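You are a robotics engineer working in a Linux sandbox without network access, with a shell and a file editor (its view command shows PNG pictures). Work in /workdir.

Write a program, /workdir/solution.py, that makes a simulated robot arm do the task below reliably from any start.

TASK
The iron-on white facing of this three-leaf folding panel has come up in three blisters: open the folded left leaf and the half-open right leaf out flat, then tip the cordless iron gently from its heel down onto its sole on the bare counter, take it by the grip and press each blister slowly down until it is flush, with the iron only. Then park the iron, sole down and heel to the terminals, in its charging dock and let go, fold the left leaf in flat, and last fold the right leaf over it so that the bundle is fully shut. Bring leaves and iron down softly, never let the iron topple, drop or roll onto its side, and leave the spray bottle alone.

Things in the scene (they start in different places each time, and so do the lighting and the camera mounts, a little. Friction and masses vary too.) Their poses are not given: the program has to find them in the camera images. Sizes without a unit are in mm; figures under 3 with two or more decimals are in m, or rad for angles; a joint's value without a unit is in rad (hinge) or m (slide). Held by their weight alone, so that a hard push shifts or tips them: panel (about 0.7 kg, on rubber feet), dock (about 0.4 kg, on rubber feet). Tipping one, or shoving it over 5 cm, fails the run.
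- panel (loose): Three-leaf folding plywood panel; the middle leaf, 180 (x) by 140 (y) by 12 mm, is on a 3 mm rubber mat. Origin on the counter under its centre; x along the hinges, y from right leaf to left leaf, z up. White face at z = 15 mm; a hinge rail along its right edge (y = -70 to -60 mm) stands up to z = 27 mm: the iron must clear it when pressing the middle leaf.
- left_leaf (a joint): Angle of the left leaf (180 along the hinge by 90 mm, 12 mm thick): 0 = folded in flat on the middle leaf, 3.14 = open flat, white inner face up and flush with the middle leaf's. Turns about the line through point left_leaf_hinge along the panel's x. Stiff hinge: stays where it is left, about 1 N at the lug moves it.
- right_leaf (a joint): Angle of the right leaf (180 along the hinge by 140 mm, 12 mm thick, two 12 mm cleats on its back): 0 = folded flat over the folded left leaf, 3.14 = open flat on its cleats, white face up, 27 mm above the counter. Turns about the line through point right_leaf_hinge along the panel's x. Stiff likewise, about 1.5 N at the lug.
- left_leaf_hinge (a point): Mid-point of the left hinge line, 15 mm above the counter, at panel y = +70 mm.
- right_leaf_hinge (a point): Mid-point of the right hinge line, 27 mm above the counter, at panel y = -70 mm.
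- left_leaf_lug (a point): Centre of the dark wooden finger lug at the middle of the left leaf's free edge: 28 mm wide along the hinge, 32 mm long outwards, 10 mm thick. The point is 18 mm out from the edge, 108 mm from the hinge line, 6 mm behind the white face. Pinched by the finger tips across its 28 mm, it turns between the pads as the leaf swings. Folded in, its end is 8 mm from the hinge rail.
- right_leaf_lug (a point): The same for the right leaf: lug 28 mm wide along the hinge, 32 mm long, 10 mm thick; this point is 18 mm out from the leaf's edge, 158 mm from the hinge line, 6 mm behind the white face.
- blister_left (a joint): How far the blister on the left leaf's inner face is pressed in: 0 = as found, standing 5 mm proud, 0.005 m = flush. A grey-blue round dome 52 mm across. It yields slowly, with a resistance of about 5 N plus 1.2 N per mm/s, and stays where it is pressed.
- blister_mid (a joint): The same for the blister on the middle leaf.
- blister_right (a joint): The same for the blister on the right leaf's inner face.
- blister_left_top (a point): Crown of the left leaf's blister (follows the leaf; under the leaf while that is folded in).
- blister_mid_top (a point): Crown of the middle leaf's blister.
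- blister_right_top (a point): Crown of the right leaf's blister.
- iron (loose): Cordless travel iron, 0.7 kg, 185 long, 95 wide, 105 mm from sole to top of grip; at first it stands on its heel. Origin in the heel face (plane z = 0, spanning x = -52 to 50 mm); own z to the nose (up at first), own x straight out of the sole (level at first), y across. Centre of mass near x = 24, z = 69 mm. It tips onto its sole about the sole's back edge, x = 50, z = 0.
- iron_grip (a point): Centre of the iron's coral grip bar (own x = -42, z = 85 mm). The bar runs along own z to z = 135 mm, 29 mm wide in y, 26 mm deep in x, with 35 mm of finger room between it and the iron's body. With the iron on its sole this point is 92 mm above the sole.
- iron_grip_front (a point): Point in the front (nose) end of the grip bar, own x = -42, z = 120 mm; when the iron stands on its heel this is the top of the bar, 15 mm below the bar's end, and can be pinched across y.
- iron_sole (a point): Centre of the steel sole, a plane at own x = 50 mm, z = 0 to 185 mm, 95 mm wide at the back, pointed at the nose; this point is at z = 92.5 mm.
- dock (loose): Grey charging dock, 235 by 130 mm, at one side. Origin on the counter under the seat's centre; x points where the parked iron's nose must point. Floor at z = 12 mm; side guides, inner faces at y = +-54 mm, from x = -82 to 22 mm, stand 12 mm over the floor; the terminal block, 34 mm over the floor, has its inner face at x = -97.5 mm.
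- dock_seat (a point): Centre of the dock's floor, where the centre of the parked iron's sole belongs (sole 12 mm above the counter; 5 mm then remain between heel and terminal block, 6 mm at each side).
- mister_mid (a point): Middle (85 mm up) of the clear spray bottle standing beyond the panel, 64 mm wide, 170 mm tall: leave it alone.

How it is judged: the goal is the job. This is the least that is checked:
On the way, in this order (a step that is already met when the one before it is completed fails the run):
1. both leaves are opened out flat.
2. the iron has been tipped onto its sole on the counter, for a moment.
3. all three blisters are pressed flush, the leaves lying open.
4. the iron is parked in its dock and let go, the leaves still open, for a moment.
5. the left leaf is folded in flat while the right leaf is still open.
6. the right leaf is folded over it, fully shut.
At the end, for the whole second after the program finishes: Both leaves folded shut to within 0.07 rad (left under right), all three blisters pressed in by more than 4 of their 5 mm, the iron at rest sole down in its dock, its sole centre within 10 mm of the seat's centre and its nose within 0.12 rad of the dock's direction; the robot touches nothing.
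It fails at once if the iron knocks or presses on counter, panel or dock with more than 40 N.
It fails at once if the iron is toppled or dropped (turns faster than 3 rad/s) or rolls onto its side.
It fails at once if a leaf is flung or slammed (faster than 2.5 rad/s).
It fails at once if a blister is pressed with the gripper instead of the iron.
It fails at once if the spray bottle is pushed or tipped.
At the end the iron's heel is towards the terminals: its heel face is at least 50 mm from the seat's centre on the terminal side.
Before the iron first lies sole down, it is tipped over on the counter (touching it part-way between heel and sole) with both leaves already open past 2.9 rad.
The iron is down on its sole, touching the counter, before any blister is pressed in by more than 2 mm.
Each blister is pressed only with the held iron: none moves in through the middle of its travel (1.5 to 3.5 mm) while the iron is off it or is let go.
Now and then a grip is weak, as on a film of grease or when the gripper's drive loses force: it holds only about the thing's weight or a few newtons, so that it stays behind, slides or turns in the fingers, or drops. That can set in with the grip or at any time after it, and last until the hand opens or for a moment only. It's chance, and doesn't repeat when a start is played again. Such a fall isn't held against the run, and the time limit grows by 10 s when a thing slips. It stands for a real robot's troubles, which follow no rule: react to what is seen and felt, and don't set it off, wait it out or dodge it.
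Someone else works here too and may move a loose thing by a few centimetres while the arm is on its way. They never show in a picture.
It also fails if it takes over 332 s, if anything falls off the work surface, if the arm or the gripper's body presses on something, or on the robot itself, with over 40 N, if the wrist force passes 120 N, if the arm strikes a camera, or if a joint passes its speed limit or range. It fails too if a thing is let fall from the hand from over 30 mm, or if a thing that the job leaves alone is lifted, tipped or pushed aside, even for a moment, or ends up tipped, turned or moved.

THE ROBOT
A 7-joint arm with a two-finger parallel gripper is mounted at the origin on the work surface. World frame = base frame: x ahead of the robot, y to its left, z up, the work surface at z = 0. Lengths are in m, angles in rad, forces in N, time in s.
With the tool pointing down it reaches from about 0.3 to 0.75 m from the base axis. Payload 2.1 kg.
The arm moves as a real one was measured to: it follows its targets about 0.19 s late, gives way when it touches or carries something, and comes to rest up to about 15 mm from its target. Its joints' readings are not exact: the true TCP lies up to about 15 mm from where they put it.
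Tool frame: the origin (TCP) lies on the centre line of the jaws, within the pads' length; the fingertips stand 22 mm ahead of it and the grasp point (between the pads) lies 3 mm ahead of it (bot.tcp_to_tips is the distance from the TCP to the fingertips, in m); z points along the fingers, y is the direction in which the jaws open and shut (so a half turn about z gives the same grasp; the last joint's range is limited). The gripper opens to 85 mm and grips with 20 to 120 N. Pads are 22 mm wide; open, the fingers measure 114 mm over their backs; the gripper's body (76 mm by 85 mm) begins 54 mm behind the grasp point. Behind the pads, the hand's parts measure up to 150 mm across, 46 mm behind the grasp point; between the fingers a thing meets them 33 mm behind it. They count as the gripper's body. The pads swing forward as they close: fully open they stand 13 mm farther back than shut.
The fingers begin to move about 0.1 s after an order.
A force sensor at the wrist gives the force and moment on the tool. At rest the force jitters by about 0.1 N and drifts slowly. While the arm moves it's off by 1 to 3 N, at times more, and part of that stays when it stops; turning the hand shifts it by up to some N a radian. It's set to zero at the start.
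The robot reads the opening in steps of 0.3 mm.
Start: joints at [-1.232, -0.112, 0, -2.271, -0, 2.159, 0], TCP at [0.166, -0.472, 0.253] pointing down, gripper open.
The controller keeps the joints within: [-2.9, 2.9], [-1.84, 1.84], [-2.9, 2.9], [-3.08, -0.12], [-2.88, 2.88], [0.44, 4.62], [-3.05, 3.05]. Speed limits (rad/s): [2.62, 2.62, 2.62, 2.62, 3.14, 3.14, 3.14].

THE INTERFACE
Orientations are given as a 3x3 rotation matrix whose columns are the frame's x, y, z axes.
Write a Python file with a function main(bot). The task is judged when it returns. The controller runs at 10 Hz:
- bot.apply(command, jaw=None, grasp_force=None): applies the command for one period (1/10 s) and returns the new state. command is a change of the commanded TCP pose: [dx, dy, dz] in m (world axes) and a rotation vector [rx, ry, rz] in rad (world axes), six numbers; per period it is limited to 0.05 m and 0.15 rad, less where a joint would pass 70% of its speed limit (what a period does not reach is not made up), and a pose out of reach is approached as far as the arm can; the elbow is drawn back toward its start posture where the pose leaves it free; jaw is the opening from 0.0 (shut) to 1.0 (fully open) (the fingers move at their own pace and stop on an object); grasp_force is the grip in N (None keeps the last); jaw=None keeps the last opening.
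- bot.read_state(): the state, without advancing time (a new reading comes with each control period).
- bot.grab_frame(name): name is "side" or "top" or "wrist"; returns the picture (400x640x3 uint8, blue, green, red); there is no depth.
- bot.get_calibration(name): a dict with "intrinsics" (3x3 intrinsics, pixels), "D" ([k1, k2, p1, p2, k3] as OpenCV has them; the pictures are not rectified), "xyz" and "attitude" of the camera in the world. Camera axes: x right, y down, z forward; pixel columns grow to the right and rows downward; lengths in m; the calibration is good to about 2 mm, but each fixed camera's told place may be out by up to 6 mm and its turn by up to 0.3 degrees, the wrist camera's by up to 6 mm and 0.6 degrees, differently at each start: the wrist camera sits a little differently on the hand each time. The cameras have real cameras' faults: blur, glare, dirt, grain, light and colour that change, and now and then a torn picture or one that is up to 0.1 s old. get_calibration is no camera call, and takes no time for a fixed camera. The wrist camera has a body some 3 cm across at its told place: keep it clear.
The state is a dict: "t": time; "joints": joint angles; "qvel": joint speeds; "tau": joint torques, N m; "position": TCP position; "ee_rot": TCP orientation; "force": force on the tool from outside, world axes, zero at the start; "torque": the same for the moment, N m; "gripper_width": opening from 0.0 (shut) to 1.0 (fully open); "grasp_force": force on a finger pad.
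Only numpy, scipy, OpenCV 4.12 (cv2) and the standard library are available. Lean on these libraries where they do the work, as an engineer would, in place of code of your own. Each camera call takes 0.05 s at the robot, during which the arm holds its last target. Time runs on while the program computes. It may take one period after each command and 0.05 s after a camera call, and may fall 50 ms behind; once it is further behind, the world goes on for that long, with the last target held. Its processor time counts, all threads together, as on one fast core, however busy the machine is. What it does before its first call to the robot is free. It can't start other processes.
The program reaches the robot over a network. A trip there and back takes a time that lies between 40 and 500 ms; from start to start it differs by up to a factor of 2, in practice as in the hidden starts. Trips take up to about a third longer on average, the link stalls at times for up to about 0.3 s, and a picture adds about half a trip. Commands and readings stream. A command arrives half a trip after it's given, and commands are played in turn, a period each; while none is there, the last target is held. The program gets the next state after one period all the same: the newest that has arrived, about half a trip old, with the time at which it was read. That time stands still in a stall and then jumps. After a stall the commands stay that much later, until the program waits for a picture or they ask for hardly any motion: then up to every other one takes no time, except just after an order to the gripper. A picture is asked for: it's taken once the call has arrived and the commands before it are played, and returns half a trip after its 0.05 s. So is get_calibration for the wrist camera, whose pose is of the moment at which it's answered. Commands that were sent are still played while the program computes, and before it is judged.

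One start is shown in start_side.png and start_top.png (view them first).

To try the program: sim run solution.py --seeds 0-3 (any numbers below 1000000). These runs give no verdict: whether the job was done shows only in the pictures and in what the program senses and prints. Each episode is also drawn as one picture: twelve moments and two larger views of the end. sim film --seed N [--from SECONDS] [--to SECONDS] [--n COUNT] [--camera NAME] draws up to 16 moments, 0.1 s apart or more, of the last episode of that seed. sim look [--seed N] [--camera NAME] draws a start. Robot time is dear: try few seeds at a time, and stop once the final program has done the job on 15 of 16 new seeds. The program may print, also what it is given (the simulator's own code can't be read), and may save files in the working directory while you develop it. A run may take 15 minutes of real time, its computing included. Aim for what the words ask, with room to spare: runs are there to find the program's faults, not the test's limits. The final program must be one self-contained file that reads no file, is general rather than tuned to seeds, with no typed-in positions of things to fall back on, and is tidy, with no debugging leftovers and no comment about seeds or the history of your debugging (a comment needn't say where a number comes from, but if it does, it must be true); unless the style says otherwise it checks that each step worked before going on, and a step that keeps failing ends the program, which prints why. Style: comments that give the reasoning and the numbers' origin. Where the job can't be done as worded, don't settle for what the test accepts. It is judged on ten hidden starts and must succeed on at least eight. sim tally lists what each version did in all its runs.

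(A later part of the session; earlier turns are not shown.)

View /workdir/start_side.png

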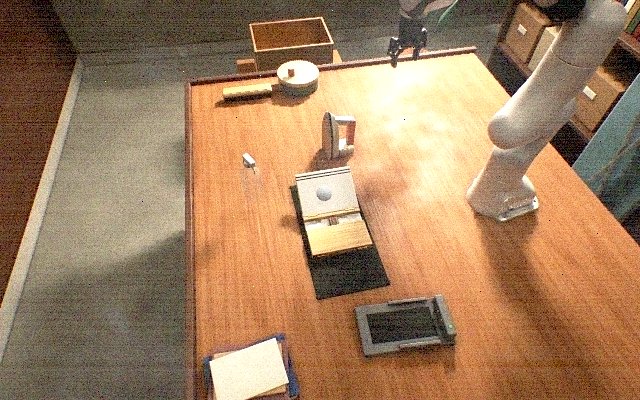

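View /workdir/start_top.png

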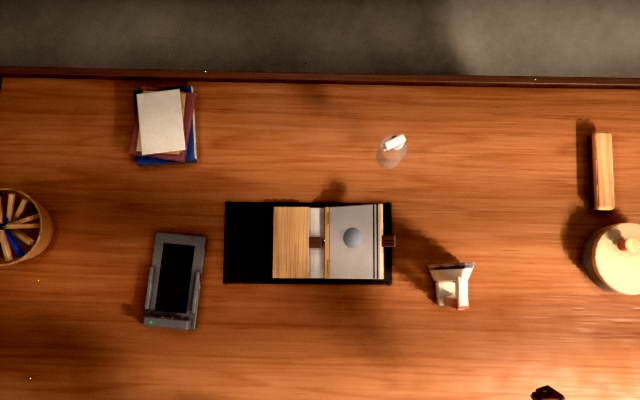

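```bash
cd /workdir; cat > dev/an1.py <<'E'
import pickle,numpy as np
from scipy.spatial.transform import Rotation as Rot
np.set_printoptions(precision=4,suppress=True,linewidth=190)
def fk(q):
    a=[0,0,0,.0825,-.0825,0,.088];d=[.333,0,.316,0,.384,0,0];al=np.array([0,-1,1,1,-1,1,1])*np.pi/2
    T=np.eye(4)
    for i in range(7):
        c,s,ca,sa=np.cos(q[i]),np.sin(q[i]),np.cos(al[i]),np.sin(al[i])
        T=T@np.array([[c,-s,0,a[i]],[s*ca,c*ca,-sa,-sa*d[i]],[s*sa,c*sa,ca,ca*d[i]],[0,0,0,1]])
    return T
if __name__=='__main__':
  for k in (3,2,1):
    shots,log=pickle.load(open(f'data/p1_{k}.pkl','rb'))
    for sh in shots:
        if sh['cam']!='wrist':continue
        s=sh['s'];c=sh['cal'];R=s['ee_rot']
        T=fk(s['joints'])
        print(sh['tag'],round(s['t'],2),R.T@(c['xyz']-s['position']),Rot.from_matrix(R.T@c['attitude']).as_rotvec(), T[:3,:3].T@(s['position']-T[:3,3]),Rot.from_matrix(T[:3,:3].T@R).as_rotvec(),round(s['gripper_width'],3))
    print(c['intrinsics'].ravel(),c['D'])
  shots,log=pickle.load(open(f'data/p1_3.pkl','rb'))
  for p,R,s in log: print(round(s['t'],2),p,((s['position']-p)*1000).round(1),Rot.from_matrix(s['ee_rot']@R.T).as_rotvec().round(3),s['force'].round(1),s['torque'].round(2),round(s['gripper_width'],2))
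E
python3 dev/an1.py
```

```text
start 0.77 [-0.0845  0.0117 -0.1203] [-0.2605  0.2607 -1.5547] [ 0.     -0.      0.2584] [ 0.  0. -0.] 0.998
j55 2.04 [-0.0845  0.0117 -0.1203] [-0.2605  0.2607 -1.5547] [ 0.     -0.      0.2584] [ 0.  0. -0.] 0.552
j0 3.32 [-0.0845  0.0117 -0.1203] [-0.2605  0.2607 -1.5547] [ 0.     -0.      0.2584] [ 0.  0. -0.] 0.0
iron0 6.79 [-0.0845  0.0117 -0.1203] [-0.2605  0.2607 -1.5547] [ 0.     -0.      0.2584] [ 0.  0. -0.] 0.998
iron1 8.76 [-0.0845  0.0117 -0.1203] [-0.2605  0.2607 -1.5547] [ 0.     -0.      0.2584] [0. 0. 0.] 0.998
panel0 12.15 [-0.0845  0.0117 -0.1203] [-0.2605  0.2607 -1.5547] [ 0.     -0.      0.2584] [ 0.  0. -0.] 0.998
panel1 16.12 [-0.0845  0.0117 -0.1203] [-0.2605  0.2607 -1.5547] [-0.     -0.      0.2584] [ 0. -0.  0.] 0.998
dock0 20.11 [-0.0845  0.0117 -0.1203] [-0.2605  0.2607 -1.5547] [-0.     -0.      0.2584] [ 0. -0.  0.] 0.998
[392.59   0.   325.17   0.   392.01 199.06   0.     0.     1.  ] [-0.0514  0.0635  0.0001  0.0017 -0.0223]
start 0.6 [-0.0845  0.0117 -0.1203] [-0.2605  0.2607 -1.5547] [-0.     -0.      0.2584] [ 0. -0.  0.] 0.998
j55 1.81 [-0.0845  0.0117 -0.1203] [-0.2605  0.2607 -1.5547] [-0.     -0.      0.2584] [ 0.  0. -0.] 0.552
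j0 3.02 [-0.0845  0.0117 -0.1203] [-0.2605  0.2607 -1.5547] [-0.     -0.      0.2584] [ 0. -0. -0.] 0.0
iron0 6.42 [-0.0845  0.0117 -0.1203] [-0.2605  0.2606 -1.5547] [ 0.     -0.      0.2584] [ 0.  0. -0.] 0.998
iron1 8.33 [-0.0845  0.0117 -0.1203] [-0.2605  0.2607 -1.5547] [ 0.     -0.      0.2584] [0. 0. 0.] 0.998
panel0 11.63 [-0.0845  0.0117 -0.1203] [-0.2605  0.2607 -1.5547] [ 0.     -0.      0.2584] [ 0.  0. -0.] 0.998
panel1 15.54 [-0.0845  0.0117 -0.1203] [-0.2605  0.2607 -1.5547] [-0.     -0.      0.2584] [ 0. -0.  0.] 0.998
dock0 19.44 [-0.0845  0.0117 -0.1203] [-0.2605  0.2607 -1.5547] [-0.     -0.      0.2584] [ 0. -0.  0.] 0.998
[392.59   0.   325.17   0.   392.01 199.06   0.     0.     1.  ] [-0.0514  0.0635  0.0001  0.0017 -0.0223]
start 0.72 [-0.0845  0.0117 -0.1203] [-0.2605  0.2607 -1.5547] [-0.     -0.      0.2584] [ 0. -0. -0.] 0.998
j55 1.98 [-0.0845  0.0117 -0.1203] [-0.2605  0.2607 -1.5547] [ 0.     -0.      0.2584] [ 0. -0.  0.] 0.552
j0 3.24 [-0.0845  0.0117 -0.1203] [-0.2605  0.2607 -1.5547] [ 0.     -0.      0.2584] [ 0.  0. -0.] 0.0
iron0 6.71 [-0.0845  0.0117 -0.1203] [-0.2605  0.2607 -1.5547] [ 0.     -0.      0.2584] [ 0.  0. -0.] 0.998
iron1 8.66 [-0.0845  0.0117 -0.1203] [-0.2605  0.2607 -1.5547] [ 0.     -0.      0.2584] [0. 0. 0.] 0.998
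panel0 12.02 [-0.0845  0.0117 -0.1203] [-0.2605  0.2607 -1.5547] [ 0.     -0.      0.2584] [ 0.  0. -0.] 0.998
panel1 15.97 [-0.0845  0.0117 -0.1203] [-0.2605  0.2607 -1.5547] [-0.     -0.      0.2584] [ 0. -0.  0.] 0.998
dock0 20.06 [-0.0845  0.0117 -0.1203] [-0.2605  0.2607 -1.5547] [-0.     -0.      0.2584] [ 0. -0.  0.] 0.998
[392.59   0.   325.17   0.   392.01 199.06   0.     0.     1.  ] [-0.0514  0.0635  0.0001  0.0017 -0.0223]
0.87 [ 0.1662 -0.4715  0.2528] [-0. -0.  0.] [-0. -0.  0.] [ 0.  -0.  -0.1] [-0. -0.  0.] 1.0
0.97 [ 0.1662 -0.4715  0.2528] [-0. -0. -0.] [-0.  0. -0.] [-0.1 -0.3  0.1] [-0.02 -0.01 -0.  ] 0.99
1.07 [ 0.1662 -0.4715  0.2528] [-0. -0. -0.] [ 0. -0.  0.] [0.  0.1 0.2] [-0.  0. -0.] 0.84
1.17 [ 0.1662 -0.4715  0.2528] [-0.  0. -0.] [ 0. -0.  0.] [ 0.   0.1 -0.1] [-0.01 -0.   -0.  ] 0.68
1.27 [ 0.1662 -0.4715  0.2528] [ 0. -0. -0.] [-0. -0.  0.] [ 0.2  0.1 -0.2] [-0.01 -0.    0.  ] 0.55
1.37 [ 0.1662 -0.4715  0.2528] [-0. -0. -0.] [ 0. -0.  0.] [-0.1  0.2  0.2] [-0.01 -0.   -0.  ] 0.55
1.47 [ 0.1662 -0.4715  0.2528] [ 0. -0. -0.] [0. 0. 0.] [0.1 0.1 0. ] [ 0.  0. -0.] 0.55
1.57 [ 0.1662 -0.4715  0.2528] [-0. -0. -0.] [ 0. -0.  0.] [ 0.  -0.   0.1] [-0.   -0.01  0.  ] 0.55
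1.67 [ 0.1662 -0.4715  0.2528] [-0. -0. -0.] [-0.  0. -0.] [0.2 0.  0.1] [ 0. -0.  0.] 0.55
1.77 [ 0.1662 -0.4715  0.2528] [-0. -0. -0.] [0. 0. 0.] [ 0.1 -0.  -0.1] [-0. -0.  0.] 0.55
2.14 [ 0.1662 -0.4715  0.2528] [ 0. -0. -0.] [-0. -0.  0.] [0.3 0.1 0.1] [0. 0. 0.] 0.55
2.24 [ 0.1662 -0.4715  0.2528] [-0. -0. -0.] [-0.  0.  0.] [0.1 0.  0.1] [ 0.   -0.   -0.01] 0.54
2.34 [ 0.1662 -0.4715  0.2528] [ 0. -0. -0.] [-0. -0.  0.] [ 0.2  0.2 -0.1] [ 0. -0.  0.] 0.38
2.44 [ 0.1662 -0.4715  0.2528] [ 0. -0. -0.] [ 0. -0.  0.] [ 0.1  0.2 -0.1] [ 0. -0.  0.] 0.2
2.54 [ 0.1662 -0.4715  0.2528] [-0. -0. -0.] [0. 0. 0.] [ 0.   0.  -0.1] [ 0.   -0.01  0.01] 0.03
2.64 [ 0.1662 -0.4715  0.2528] [-0. -0. -0.] [-0. -0. -0.] [ 0.1  0.2 -0.2] [-0.   -0.01 -0.  ] 0.0
2.74 [ 0.1662 -0.4715  0.2528] [-0. -0. -0.] [ 0. -0. -0.] [ 0.1  0.  -0.1] [ 0. -0.  0.] 0.0
2.84 [ 0.1662 -0.4715  0.2528] [ 0. -0.  0.] [-0. -0.  0.] [ 0.3  0.  -0.1] [-0. -0.  0.] 0.0
2.94 [ 0.1662 -0.4715  0.2528] [ 0. -0.  0.] [-0. -0.  0.] [ 0.3  0.1 -0. ] [ 0. -0. -0.] 0.0
3.04 [ 0.1662 -0.4715  0.2528] [ 0. -0. -0.] [0. 0. 0.] [ 0.1  0.1 -0. ] [ 0.   -0.01 -0.  ] 0.0
3.42 [ 0.1662 -0.4715  0.2528] [-0. -0. -0.] [-0.  0.  0.] [ 0.3  0.1 -0.1] [-0. -0.  0.] 0.0
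3.52 [ 0.1671 -0.4709  0.2531] [-0.9 -0.7 -0.4] [ 0.     0.    -0.006] [ 0.1  0.1 -0.1] [0.01 0.   0.01] 0.01
3.62 [ 0.1697 -0.4689  0.2542] [-3.6 -2.6 -1.4] [ 0.     0.    -0.023] [0.1 0.1 0.1] [-0.   -0.01  0.  ] 0.17
3.72 [ 0.1742 -0.4657  0.256 ] [-8.  -5.8 -3.2] [ 0.     0.    -0.051] [-0.1  0.1 -0.1] [-0.    0.01 -0.  ] 0.34
3.82 [ 0.1803 -0.4612  0.2584] [-13.1  -9.9  -5.6] [-0.     0.    -0.087] [ 0.3 -0.1  0.1] [-0.01  0.02  0.  ] 0.52
3.92 [ 0.1879 -0.4556  0.2614] [-17.6 -14.4  -8.7] [-0.     0.001 -0.12 ] [-0.3  0.2 -0.7] [0.   0.04 0.01] 0.69
4.02 [ 0.1969 -0.4491  0.265 ] [-21.2 -19.  -12.2] [-0.     0.001 -0.149] [-0.9  0.9  0.3] [0.   0.04 0.  ] 0.86
4.12 [ 0.2072 -0.4416  0.2691] [-23.9 -23.6 -15.4] [-0.002  0.001 -0.175] [ 0.2 -1.1 -0.1] [-0.02  0.01 -0.01] 0.99
4.22 [ 0.2185 -0.4333  0.2736] [-26.3 -27.2 -17.6] [-0.002  0.002 -0.197] [ 0.  -1.   0.5] [-0.01  0.01 -0.  ] 1.0
4.32 [ 0.2306 -0.4245  0.2785] [-28.5 -29.9 -18.8] [-0.003  0.003 -0.216] [-0.4 -0.  -0.2] [0.01 0.03 0.01] 1.0
4.42 [ 0.2434 -0.4152  0.2835] [-30.3 -31.9 -19.1] [-0.004  0.004 -0.231] [-1.5  0.4  0. ] [0.01 0.03 0.  ] 1.0
4.52 [ 0.2565 -0.4056  0.2887] [-31.7 -33.1 -19.2] [-0.006  0.006 -0.242] [-0.2  0.1 -0.7] [ 0.01  0.03 -0.  ] 1.0
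4.62 [ 0.2697 -0.3959  0.294 ] [-32.7 -33.6 -19.3] [-0.008  0.007 -0.248] [-0.4 -0.5 -0.1] [ 0.02  0.03 -0.  ] 1.0
4.72 [ 0.2828 -0.3864  0.2992] [-33.3 -33.3 -19.5] [-0.01   0.008 -0.25 ] [-0.8 -0.8  0.1] [0.02 0.02 0.01] 1.0
4.82 [ 0.2955 -0.3771  0.3043] [-33.5 -32.2 -19.9] [-0.012  0.01  -0.248] [-0.2 -0.4 -0.6] [ 0.02  0.02 -0.01] 1.0
4.92 [ 0.3077 -0.3682  0.3091] [-33.2 -30.3 -20.3] [-0.014  0.01  -0.242] [ 0.2 -0.   0.3] [0.04 0.02 0.  ] 1.0
5.02 [ 0.319  -0.36    0.3137] [-32.2 -28.  -20.3] [-0.015  0.01  -0.232] [ 0.3 -0.7 -0.4] [0.05 0.03 0.  ] 1.0
5.12 [ 0.3292 -0.3525  0.3177] [-30.3 -25.7 -19.5] [-0.016  0.009 -0.218] [-1.6  0.1 -0.7] [0.05 0.03 0.01] 1.0
5.22 [ 0.3383 -0.3459  0.3213] [-27.7 -23.3 -18.2] [-0.017  0.008 -0.2  ] [ 0.7 -1.1  0.2] [0.05 0.03 0.  ] 1.0
5.32 [ 0.3459 -0.3403  0.3244] [-24.5 -20.7 -16.7] [-0.018  0.007 -0.179] [ 0.  -0.1 -1.4] [0.05 0.03 0.01] 1.0
5.42 [ 0.352  -0.3359  0.3268] [-20.9 -17.9 -15. ] [-0.019  0.007 -0.154] [-0.9  0.6 -1.2] [0.04 0.04 0.01] 1.0
5.52 [ 0.3564 -0.3326  0.3286] [-17.1 -14.7 -13. ] [-0.019  0.006 -0.127] [-1.3 -0.9  1.1] [ 0.04  0.03 -0.  ] 1.0
5.62 [ 0.3591 -0.3307  0.3296] [-13.  -11.2 -10.8] [-0.02   0.006 -0.098] [-1.   0.5  0.3] [0.05 0.05 0.  ] 1.0
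5.72 [ 0.36 -0.33  0.33] [-8.6 -7.6 -8.5] [-0.02   0.005 -0.067] [ 0.  -0.9  0.5] [0.04 0.03 0.01] 1.0
5.82 [ 0.36 -0.33  0.33] [-4.9 -4.5 -6.5] [-0.021  0.005 -0.041] [-0.4 -0.2  0.2] [0.05 0.06 0.  ] 1.0
5.92 [ 0.36 -0.33  0.33] [-2.7 -2.5 -5.3] [-0.021  0.005 -0.026] [-0.1 -0.4  0.3] [ 0.03  0.05 -0.  ] 1.0
6.02 [ 0.36 -0.33  0.33] [-1.7 -1.6 -4.9] [-0.021  0.004 -0.019] [-0.6  0.1  0. ] [0.04 0.06 0.01] 1.0
6.12 [ 0.36 -0.33  0.33] [-1.4 -1.3 -4.8] [-0.021  0.005 -0.016] [-0.7  0.1 -0.3] [0.04 0.07 0.01] 1.0
6.22 [ 0.36 -0.33  0.33] [-1.5 -1.3 -4.8] [-0.02   0.004 -0.015] [-0.7 -0.2 -0.2] [0.03 0.07 0.01] 1.0
6.32 [ 0.36 -0.33  0.33] [-1.5 -1.3 -4.8] [-0.02   0.004 -0.015] [-0.7 -0.2 -0.3] [0.04 0.07 0.01] 1.0
6.42 [ 0.36 -0.33  0.33] [-1.5 -1.3 -4.7] [-0.019  0.003 -0.015] [-0.7  0.  -0.3] [0.03 0.07 0.01] 1.0
6.52 [ 0.36 -0.33  0.33] [-1.4 -1.2 -4.7] [-0.019  0.003 -0.014] [-0.8 -0.2 -0.3] [0.03 0.07 0.01] 1.0
6.89 [ 0.3618 -0.33    0.3276] [-3.  -0.9 -2.2] [-0.017  0.001 -0.014] [-0.7 -0.1  0. ] [0.04 0.07 0.01] 1.0
6.99 [ 0.367  -0.33    0.3206] [-8.2 -0.9  4.8] [-0.017  0.001 -0.013] [-0.6  0.1 -0.1] [0.03 0.08 0.  ] 1.0
7.09 [ 0.375 -0.33   0.31 ] [-15.9  -0.5  15.2] [-0.017  0.001 -0.013] [-1.2  0.2  0.3] [0.03 0.09 0.01] 1.0
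7.19 [ 0.3848 -0.33    0.2969] [-24.6   0.7  26.4] [-0.014  0.004 -0.009] [-1.   0.1  1.1] [0.02 0.09 0.  ] 1.0
7.29 [ 0.3952 -0.33    0.2831] [-31.9   2.3  35. ] [-0.009  0.007 -0.002] [-1.7 -0.2  0.2] [0.02 0.12 0.  ] 1.0
7.39 [ 0.405 -0.33   0.27 ] [-34.8   2.6  39.2] [-0.006  0.007  0.006] [-1.4  0.4  2. ] [0.02 0.08 0.01] 1.0
7.49 [ 0.413  -0.33    0.2594] [-33.8   2.6  37.2] [-0.004  0.005  0.01 ] [-1.   0.4  1.4] [0.01 0.08 0.01] 1.0
7.59 [ 0.4182 -0.33    0.2524] [-29.3   3.   29.3] [-0.     0.005  0.012] [-0.6 -0.2 -0.4] [-0.    0.06  0.01] 1.0
7.69 [ 0.42 -0.33  0.25] [-22.2   4.   17.1] [0.004 0.005 0.012] [-1.3  0.3 -0. ] [0.   0.04 0.01] 1.0
7.79 [ 0.42 -0.33  0.25] [-14.7   4.8   5.4] [0.009 0.006 0.012] [-0.2  0.6 -0.4] [0.01 0.04 0.  ] 1.0
7.89 [ 0.42 -0.33  0.25] [-9.6  5.1 -2. ] [0.012 0.007 0.012] [ 0.1  0.4 -0.3] [-0.01  0.03  0.  ] 1.0
7.99 [ 0.42 -0.33  0.25] [-6.9  4.8 -4.8] [0.014 0.007 0.012] [-1.  -0.6 -0.5] [-0.02  0.05  0.01] 1.0
8.09 [ 0.42 -0.33  0.25] [-5.7  4.2 -4.5] [0.013 0.006 0.012] [-0.6  0.2  0.1] [-0.01  0.06  0.01] 1.0
8.19 [ 0.42 -0.33  0.25] [-4.9  3.7 -3.4] [0.012 0.004 0.012] [-0.6  0.1  0.2] [-0.02  0.06  0.01] 1.0
8.29 [ 0.42 -0.33  0.25] [-4.4  3.5 -2.8] [0.011 0.003 0.012] [-0.7 -0.2  0. ] [-0.02  0.07  0.01] 1.0
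8.39 [ 0.42 -0.33  0.25] [-4.2  3.5 -2.7] [0.011 0.003 0.012] [-0.9 -0.4  0.3] [-0.01  0.07  0.01] 1.0
8.49 [ 0.42 -0.33  0.25] [-4.2  3.5 -2.7] [0.011 0.003 0.012] [-0.7 -0.3  0.1] [-0.01  0.07  0.01] 1.0
8.86 [ 0.4204 -0.3285  0.2502] [-4.6  2.  -2.9] [0.011 0.003 0.012] [-0.9 -0.3  0.1] [-0.01  0.08  0.01] 1.0
8.96 [ 0.4215 -0.3239  0.2509] [-5.6 -2.5 -3.6] [0.011 0.003 0.012] [-0.8 -0.4  0.2] [-0.02  0.08  0.01] 1.0
9.06 [ 0.4233 -0.3163  0.2521] [-7.2 -9.7 -4.8] [0.011 0.003 0.011] [-1.4 -0.6  0.1] [-0.03  0.09  0.01] 1.0
9.16 [ 0.4258 -0.306   0.2536] [ -8.5 -18.6  -6.3] [0.011 0.003 0.011] [-0.8 -0.4  0.1] [-0.04  0.09  0.01] 1.0
9.26 [ 0.429  -0.293   0.2556] [ -9.  -28.   -8.3] [0.011 0.003 0.011] [-0.9 -0.7  0.3] [-0.04  0.1   0.  ] 1.0
9.36 [ 0.4327 -0.2776  0.2579] [ -8.3 -37.7 -10.4] [0.011 0.003 0.011] [-0.5 -0.  -0.2] [-0.04  0.08  0.  ] 1.0
9.45 [ 0.4369 -0.2602  0.2606] [ -7.4 -47.7 -12. ] [0.009 0.002 0.012] [-0.7 -0.7  0.5] [-0.06  0.08  0.01] 1.0
9.56 [ 0.4416 -0.2409  0.2635] [ -5.8 -54.2 -13.1] [0.007 0.001 0.013] [-0.3 -0.9 -0.4] [-0.06  0.09  0.01] 1.0
9.66 [ 0.4466 -0.2203  0.2666] [ -5.1 -59.9 -14. ] [ 0.004 -0.001  0.015] [ 0.3 -1.2  0.6] [-0.01  0.05  0.01] 1.0
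9.76 [ 0.4519 -0.1986  0.2699] [ -5.6 -65.6 -14.6] [ 0.001 -0.001  0.016] [-0.1 -0.6  0.1] [-0.02  0.07  0.01] 1.0
9.86 [ 0.4573 -0.1763  0.2733] [ -6.7 -70.4 -15. ] [-0.002  0.001  0.017] [-1.6 -0.9 -0. ] [-0.02  0.07  0.01] 1.0
9.96 [ 0.4627 -0.1537  0.2767] [ -7.3 -72.9 -15.1] [-0.005  0.002  0.018] [-1.9 -0.4 -1. ] [-0.02  0.08  0.01] 1.0
10.06 [ 0.4681 -0.1314  0.2801] [ -7.3 -73.  -14.9] [-0.006  0.002  0.019] [-0.3  1.1  0. ] [0.   0.06 0.01] 1.0
10.16 [ 0.4734 -0.1097  0.2834] [ -7.1 -71.5 -14.5] [-0.007  0.001  0.02 ] [-1.3  1.1 -1.3] [0.01 0.06 0.  ] 1.0
10.26 [ 0.4784 -0.0891  0.2865] [ -6.8 -68.7 -13.9] [-0.008  0.001  0.021] [-2.2  0.2 -1. ] [0.02 0.06 0.01] 1.0
10.36 [ 0.4831 -0.0698  0.2894] [ -6.5 -65.1 -13.2] [-0.009 -0.     0.021] [-0.6 -1.1 -0.3] [0.03 0.06 0.01] 1.0
10.46 [ 0.4873 -0.0524  0.2921] [ -6.3 -60.5 -12.7] [-0.009 -0.002  0.021] [-0.2  0.3 -0.9] [0.04 0.05 0.  ] 1.0
10.56 [ 0.491  -0.037   0.2944] [ -6.6 -54.9 -12.7] [-0.011 -0.003  0.021] [ 0.1 -0.1  0.2] [0.05 0.05 0.01] 1.0
10.66 [ 0.4942 -0.024   0.2964] [ -7.  -48.6 -13. ] [-0.012 -0.004  0.021] [ 0.3 -1.1  0.6] [0.05 0.05 0.  ] 1.0
10.76 [ 0.4967 -0.0137  0.2979] [ -7.  -41.6 -12.9] [-0.013 -0.004  0.02 ] [-1.7 -0.8  1.1] [0.06 0.09 0.01] 1.0
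10.86 [ 0.4985 -0.0061  0.2991] [ -6.3 -34.  -11.7] [-0.014 -0.006  0.02 ] [-1.2 -0.5 -0.3] [0.07 0.06 0.  ] 1.0
10.96 [ 0.4996 -0.0015  0.2998] [ -5.3 -26.   -9.7] [-0.015 -0.008  0.019] [ 0.4  0.2 -0.6] [0.07 0.06 0.01] 1.0
11.06 [0.5 0.  0.3] [ -4.  -17.4  -7.4] [-0.015 -0.01   0.018] [-0.2  0.3  0.3] [0.07 0.07 0.01] 1.0
11.16 [0.5 0.  0.3] [-2.9 -9.9 -5.3] [-0.015 -0.011  0.017] [-1.4  0.7 -0.4] [0.06 0.07 0.01] 1.0
11.26 [0.5 0.  0.3] [-2.2 -4.9 -4. ] [-0.015 -0.012  0.017] [-1.1 -0.3  0.2] [0.06 0.08 0.01] 1.0
11.36 [0.5 0.  0.3] [-2.  -2.4 -3.5] [-0.014 -0.013  0.016] [-1.1  0.  -0.1] [0.06 0.08 0.  ] 1.0
11.46 [0.5 0.  0.3] [-2.1 -2.  -3.3] [-0.013 -0.013  0.015] [-0.6 -0.2 -0.2] [0.04 0.08 0.01] 1.0
11.56 [0.5 0.  0.3] [-2.1 -2.4 -3.4] [-0.011 -0.013  0.014] [-1.  -0.2  0. ] [0.03 0.08 0.  ] 1.0
11.66 [0.5 0.  0.3] [-2.1 -2.8 -3.5] [-0.009 -0.013  0.013] [-0.7 -0.3  0.2] [0.02 0.08 0.01] 1.0
11.76 [0.5 0.  0.3] [-2.1 -2.8 -3.6] [-0.007 -0.013  0.013] [-0.7 -0.2  0. ] [0.02 0.07 0.01] 1.0
11.86 [0.5 0.  0.3] [-2.1 -2.4 -3.6] [-0.005 -0.012  0.012] [-0.8 -0.2  0.1] [0.02 0.07 0.  ] 1.0
12.25 [ 0.5    -0.0002  0.2999] [-2.1 -1.1 -3.4] [-0.001 -0.013  0.016] [-0.5 -0.  -0.2] [0.01 0.07 0.01] 1.0
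12.35 [ 0.5    -0.0009  0.2995] [-2.1 -0.4 -3.1] [-0.001 -0.013  0.03 ] [-0.4 -0.1 -0.2] [0.02 0.07 0.01] 1.0
12.45 [ 0.5    -0.0021  0.299 ] [-2.1  0.8 -2.5] [-0.    -0.013  0.05 ] [-0.9 -0.1  0.1] [0.02 0.07 0.01] 1.0
12.55 [ 0.5    -0.0037  0.2982] [-2.1  2.1 -1.8] [ 0.    -0.013  0.072] [-0.5  0.2  0.2] [0.02 0.06 0.  ] 1.0
12.65 [ 0.5    -0.0057  0.2971] [-2.1  3.6 -1. ] [ 0.002 -0.012  0.096] [-0.5  0.1  0.1] [0.02 0.06 0.01] 1.0
12.75 [ 0.5    -0.0082  0.2959] [-2.1  5.  -0.2] [ 0.003 -0.012  0.12 ] [-1.2 -0.1  0.5] [0.03 0.07 0.01] 1.0
12.85 [ 0.5    -0.011   0.2945] [-2.2  6.3  0.7] [ 0.004 -0.01   0.142] [-1.  -0.   0.2] [0.02 0.06 0.  ] 1.0
12.95 [ 0.5    -0.0141  0.2929] [-2.3  7.5  1.5] [ 0.005 -0.009  0.163] [-0.7 -0.6  0.4] [0.01 0.05 0.01] 1.0
13.05 [ 0.5    -0.0176  0.2912] [-2.4  8.6  2.3] [ 0.007 -0.007  0.182] [-0.4 -0.4  0.2] [0.02 0.05 0.  ] 1.0
13.15 [ 0.5    -0.0213  0.2894] [-2.5  9.6  3. ] [ 0.008 -0.006  0.199] [ 0.  -0.3 -0.1] [0.02 0.04 0.  ] 1.0
13.25 [ 0.5    -0.0252  0.2874] [-2.7 10.7  3.7] [ 0.01  -0.003  0.214] [-0.6  0.2 -0.2] [0.02 0.04 0.01] 1.0
13.35 [ 0.5    -0.0293  0.2854] [-2.9 11.7  4.4] [ 0.012 -0.001  0.227] [0.1 0.  0.4] [0.02 0.03 0.01] 1.0
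13.45 [ 0.5    -0.0335  0.2832] [-3.2 12.7  5. ] [0.013 0.002 0.237] [-0.8  1.1  1.2] [0.03 0.03 0.01] 1.0
13.55 [ 0.5    -0.0378  0.2811] [-3.5 13.5  5.6] [0.014 0.005 0.245] [-0.7  0.8 -0.1] [0.02 0.02 0.01] 1.0
13.65 [ 0.5    -0.0422  0.2789] [-3.7 14.3  6.1] [0.015 0.008 0.251] [-1.1 -0.  -0.5] [0.01 0.01 0.  ] 1.0
13.75 [ 0.5    -0.0465  0.2768] [-3.5 15.   6.5] [0.015 0.009 0.253] [-0.5  0.5  0.3] [ 0.02 -0.02 -0.  ] 1.0
13.85 [ 0.5    -0.0507  0.2746] [-3.  15.4  6.9] [0.016 0.009 0.253] [-1.   0.3  0.6] [ 0.02 -0.01  0.  ] 1.0
13.95 [ 0.5    -0.0548  0.2726] [-2.6 15.4  7. ] [0.016 0.01  0.249] [-1.7  0.   0.6] [ 0.03 -0.02 -0.  ] 1.0
14.05 [ 0.5    -0.0587  0.2706] [-2.3 15.1  6.8] [0.016 0.01  0.243] [-0.7  0.8  0.1] [ 0.01 -0.03  0.  ] 1.0
14.15 [ 0.5    -0.0624  0.2688] [-2.2 14.5  6.5] [0.016 0.01  0.233] [-0.5  1.4 -0.1] [ 0.   -0.04  0.01] 1.0
14.25 [ 0.5    -0.0659  0.2671] [-2.2 13.8  6.1] [0.016 0.011 0.221] [ 0.1 -0.1 -0.2] [ 0.01 -0.05  0.01] 1.0
14.35 [ 0.5    -0.069   0.2655] [-2.2 13.1  5.7] [0.016 0.011 0.207] [ 0.1  0.3 -0.1] [ 0.01 -0.05 -0.  ] 1.0
14.45 [ 0.5    -0.0718  0.2641] [-2.2 12.3  5.3] [0.016 0.011 0.19 ] [-0.2  0.4 -0.5] [-0.01 -0.05 -0.  ] 1.0
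14.55 [ 0.5    -0.0743  0.2629] [-2.1 11.5  4.8] [0.016 0.011 0.172] [ 0.2  0.1 -0.3] [-0.01 -0.04  0.  ] 1.0
14.65 [ 0.5    -0.0763  0.2618] [-2.1 10.5  4.3] [0.016 0.012 0.151] [-0.3 -0.2 -0. ] [-0.01 -0.06  0.  ] 1.0
14.75 [ 0.5    -0.0779  0.261 ] [-2.1  9.5  3.7] [0.016 0.012 0.129] [-0.1 -0.2  0. ] [-0.02 -0.06 -0.  ] 1.0
14.85 [ 0.5    -0.0791  0.2605] [-2.1  8.4  3.1] [0.016 0.012 0.105] [-0.4  0.1 -0.5] [-0.03 -0.06 -0.  ] 1.0
14.95 [ 0.5    -0.0798  0.2601] [-2.   7.2  2.5] [0.016 0.012 0.081] [-0.3 -0.1 -0.2] [-0.02 -0.07 -0.  ] 1.0
15.05 [ 0.5  -0.08  0.26] [-2.   6.   1.8] [0.016 0.013 0.055] [-0.3 -0.4  0.5] [-0.02 -0.06 -0.  ] 1.0
15.15 [ 0.5  -0.08  0.26] [-2.   4.8  1.3] [0.016 0.013 0.034] [-0.7  0.3 -0.1] [-0.03 -0.05 -0.01] 1.0
15.25 [ 0.5  -0.08  0.26] [-2.  4.  1.] [0.016 0.013 0.021] [0.1 0.2 0.1] [-0.03 -0.07 -0.  ] 1.0
15.35 [ 0.5  -0.08  0.26] [-2.1  3.4  0.9] [0.016 0.013 0.014] [ 0.2 -0.3 -0.1] [-0.03 -0.06  0.  ] 1.0
15.45 [ 0.5  -0.08  0.26] [-2.1  3.   0.9] [0.016 0.013 0.011] [0.2 0.2 0. ] [-0.02 -0.06 -0.  ] 1.0
15.55 [ 0.5  -0.08  0.26] [-2.2  2.7  0.9] [0.016 0.013 0.01 ] [-0.1 -0.4 -0.3] [-0.03 -0.06 -0.  ] 1.0
15.65 [ 0.5  -0.08  0.26] [-2.2  2.3  0.9] [0.016 0.013 0.009] [ 0.4 -0.3 -0.2] [-0.03 -0.07 -0.  ] 1.0
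15.75 [ 0.5  -0.08  0.26] [-2.3  1.9  0.9] [0.016 0.013 0.009] [ 0.5 -0.  -0.3] [-0.02 -0.07 -0.  ] 1.0
15.85 [ 0.5  -0.08  0.26] [-2.3  1.6  0.9] [0.016 0.013 0.008] [ 0.1  0.2 -0.1] [-0.02 -0.06 -0.  ] 1.0
16.22 [ 0.4999 -0.0788  0.26  ] [-2.3  0.4  0.9] [0.016 0.013 0.004] [ 0.1  0.2 -0.1] [-0.01 -0.07 -0.  ] 1.0
16.32 [ 0.4998 -0.0751  0.26  ] [-2.1 -3.3  0.9] [ 0.016  0.013 -0.01 ] [-0.1  0.3 -0.1] [-0.02 -0.06  0.  ] 1.0
16.4 [ 0.4995 -0.069   0.26  ] [-1.8 -9.1  0.9] [ 0.015  0.013 -0.032] [-0.3 -0.2 -0. ] [-0.03 -0.06  0.01] 1.0
16.52 [ 0.4991 -0.0606  0.26  ] [ -1.2 -15.6   0.8] [ 0.015  0.014 -0.059] [0.  0.3 0.1] [-0.06 -0.08 -0.  ] 1.0
16.62 [ 0.4986 -0.0499  0.26  ] [ -0.4 -22.3   0.4] [ 0.014  0.015 -0.091] [-0.1 -0.4 -0.4] [-0.03 -0.06 -0.  ] 1.0
16.72 [ 0.498  -0.0372  0.26  ] [  0.5 -29.6  -0.1] [ 0.013  0.017 -0.127] [-0.2  0.7 -0.3] [-0.05 -0.06  0.  ] 1.0
16.82 [ 0.4973 -0.0225  0.26  ] [  1.6 -36.6  -0.9] [ 0.012  0.018 -0.158] [ 0.4 -0.1  0.5] [-0.05 -0.07  0.  ] 1.0
16.92 [ 0.4965 -0.006   0.26  ] [  2.8 -42.9  -1.8] [ 0.011  0.02  -0.183] [ 0.2 -0.5 -0.8] [-0.06 -0.08 -0.  ] 1.0
17.02 [0.4956 0.0122 0.26  ] [  4.1 -48.2  -2.7] [ 0.01   0.022 -0.205] [-0.2 -0.4  0.6] [-0.03 -0.08 -0.  ] 1.0
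17.12 [0.4947 0.0316 0.26  ] [  5.1 -52.8  -3.5] [ 0.008  0.024 -0.224] [0.2 0.5 1.3] [-0.03 -0.08 -0.  ] 1.0
17.22 [0.4937 0.0523 0.26  ] [  5.7 -56.6  -3.8] [ 0.005  0.024 -0.239] [ 0.2 -0.6 -0.8] [-0.02 -0.08  0.  ] 1.0
17.32 [0.4927 0.0738 0.26  ] [  5.9 -59.9  -3.8] [ 0.003  0.024 -0.253] [-0.6  0.  -0.1] [-0.01 -0.06 -0.  ] 1.0
17.42 [0.4916 0.096  0.26  ] [  5.8 -62.5  -3.5] [ 0.     0.023 -0.263] [-0.8  0.2 -1.7] [ 0.01 -0.06 -0.  ] 1.0
17.52 [0.4905 0.1186 0.26  ] [  5.3 -64.5  -3.4] [-0.002  0.022 -0.271] [ 0.4  1.8 -2. ] [ 0.02 -0.06  0.  ] 1.0
17.62 [0.4895 0.1414 0.26  ] [  4.  -65.9  -3.3] [-0.004  0.02  -0.276] [ 0.6  1.5 -0.5] [ 0.02 -0.06 -0.  ] 1.0
17.72 [0.4884 0.164  0.26  ] [  1.8 -66.8  -3.3] [-0.006  0.017 -0.278] [-2.2  0.9 -0.1] [ 0.05 -0.06  0.  ] 1.0
17.82 [0.4873 0.1862 0.26  ] [ -1.1 -67.2  -3. ] [-0.007  0.014 -0.277] [ 0.  -0.6 -0.2] [ 0.05 -0.03 -0.  ] 1.0
17.92 [0.4863 0.2077 0.26  ] [ -4.  -67.   -2.1] [-0.008  0.011 -0.274] [ 0.1  1.6 -0.2] [ 0.05 -0.    0.  ] 1.0
18.02 [0.4853 0.2284 0.26  ] [ -5.8 -65.7  -0.9] [-0.006  0.007 -0.268] [-2.   0.7 -0.8] [ 0.04 -0.01  0.  ] 1.0
18.12 [0.4844 0.2478 0.26  ] [ -6.8 -63.3  -0.1] [-0.003  0.005 -0.259] [-0.5  0.5 -0.4] [0.06 0.01 0.01] 1.0
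18.22 [0.4835 0.266  0.26  ] [ -7.3 -59.9   0.1] [ 0.001  0.004 -0.248] [-1.7 -1.6 -0.1] [ 0.05  0.01 -0.  ] 1.0
18.32 [0.4827 0.2825 0.26  ] [ -7.4 -56.1  -0.1] [ 0.004  0.003 -0.233] [-0.5  0.6  0.3] [0.04 0.02 0.  ] 1.0
18.42 [0.482  0.2972 0.26  ] [ -7.2 -51.6  -0.4] [ 0.006  0.001 -0.216] [-1.8  0.6  1. ] [0.05 0.03 0.01] 1.0
18.52 [0.4814 0.3099 0.26  ] [ -6.8 -46.5  -0.8] [ 0.007 -0.001 -0.196] [-1.5  0.1 -0.4] [0.05 0.03 0.  ] 1.0
18.62 [0.4809 0.3206 0.26  ] [ -6.3 -40.6  -1.2] [ 0.01  -0.004 -0.174] [-1.1  1.5  0. ] [0.05 0.05 0.  ] 1.0
18.72 [0.4805 0.329  0.26  ] [ -5.7 -34.1  -1.6] [ 0.012 -0.006 -0.15 ] [-0.4  0.4  0.1] [0.05 0.05 0.01] 1.0
18.82 [0.4802 0.3351 0.26  ] [ -5.4 -27.4  -2. ] [ 0.013 -0.007 -0.125] [-0.9  2.   0.1] [0.05 0.05 0.  ] 1.0
18.92 [0.4801 0.3388 0.26  ] [ -5.4 -20.4  -2.3] [ 0.014 -0.007 -0.098] [0.1 0.4 0.1] [0.05 0.05 0.  ] 1.0
19.02 [0.48 0.34 0.26] [ -5.4 -12.9  -2.5] [ 0.014 -0.006 -0.07 ] [-0.7 -0.6 -0.6] [0.04 0.05 0.01] 1.0
19.12 [0.48 0.34 0.26] [-5.6 -6.2 -2.6] [ 0.015 -0.005 -0.046] [-1.2  0.1  0.7] [0.06 0.05 0.01] 1.0
19.22 [0.48 0.34 0.26] [-5.5 -1.9 -2.8] [ 0.015 -0.005 -0.032] [-1.1  0.6  0.6] [0.07 0.05 0.01] 1.0
19.32 [0.48 0.34 0.26] [-5.  -0.2 -2.9] [ 0.015 -0.004 -0.025] [-0.9 -0.1 -0.3] [0.04 0.05 0.01] 1.0
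19.42 [0.48 0.34 0.26] [-4.2 -0.2 -3. ] [ 0.014 -0.004 -0.022] [-0.8 -0.2 -0.3] [0.02 0.05 0.  ] 1.0
19.52 [0.48 0.34 0.26] [-3.6 -0.8 -3. ] [ 0.013 -0.004 -0.021] [-0.6 -0.2  0.1] [0.02 0.04 0.  ] 1.0
19.62 [0.48 0.34 0.26] [-3.2 -1.2 -2.9] [ 0.012 -0.005 -0.02 ] [-0.4  0.1  0. ] [0.03 0.04 0.01] 1.0
19.72 [0.48 0.34 0.26] [-3.  -1.3 -2.9] [ 0.011 -0.005 -0.02 ] [-0.7  0.1  0.3] [0.03 0.05 0.01] 1.0
19.82 [0.48 0.34 0.26] [-2.9 -1.3 -3. ] [ 0.011 -0.006 -0.019] [-0.7 -0.1  0.3] [0.03 0.05 0.  ] 1.0
```

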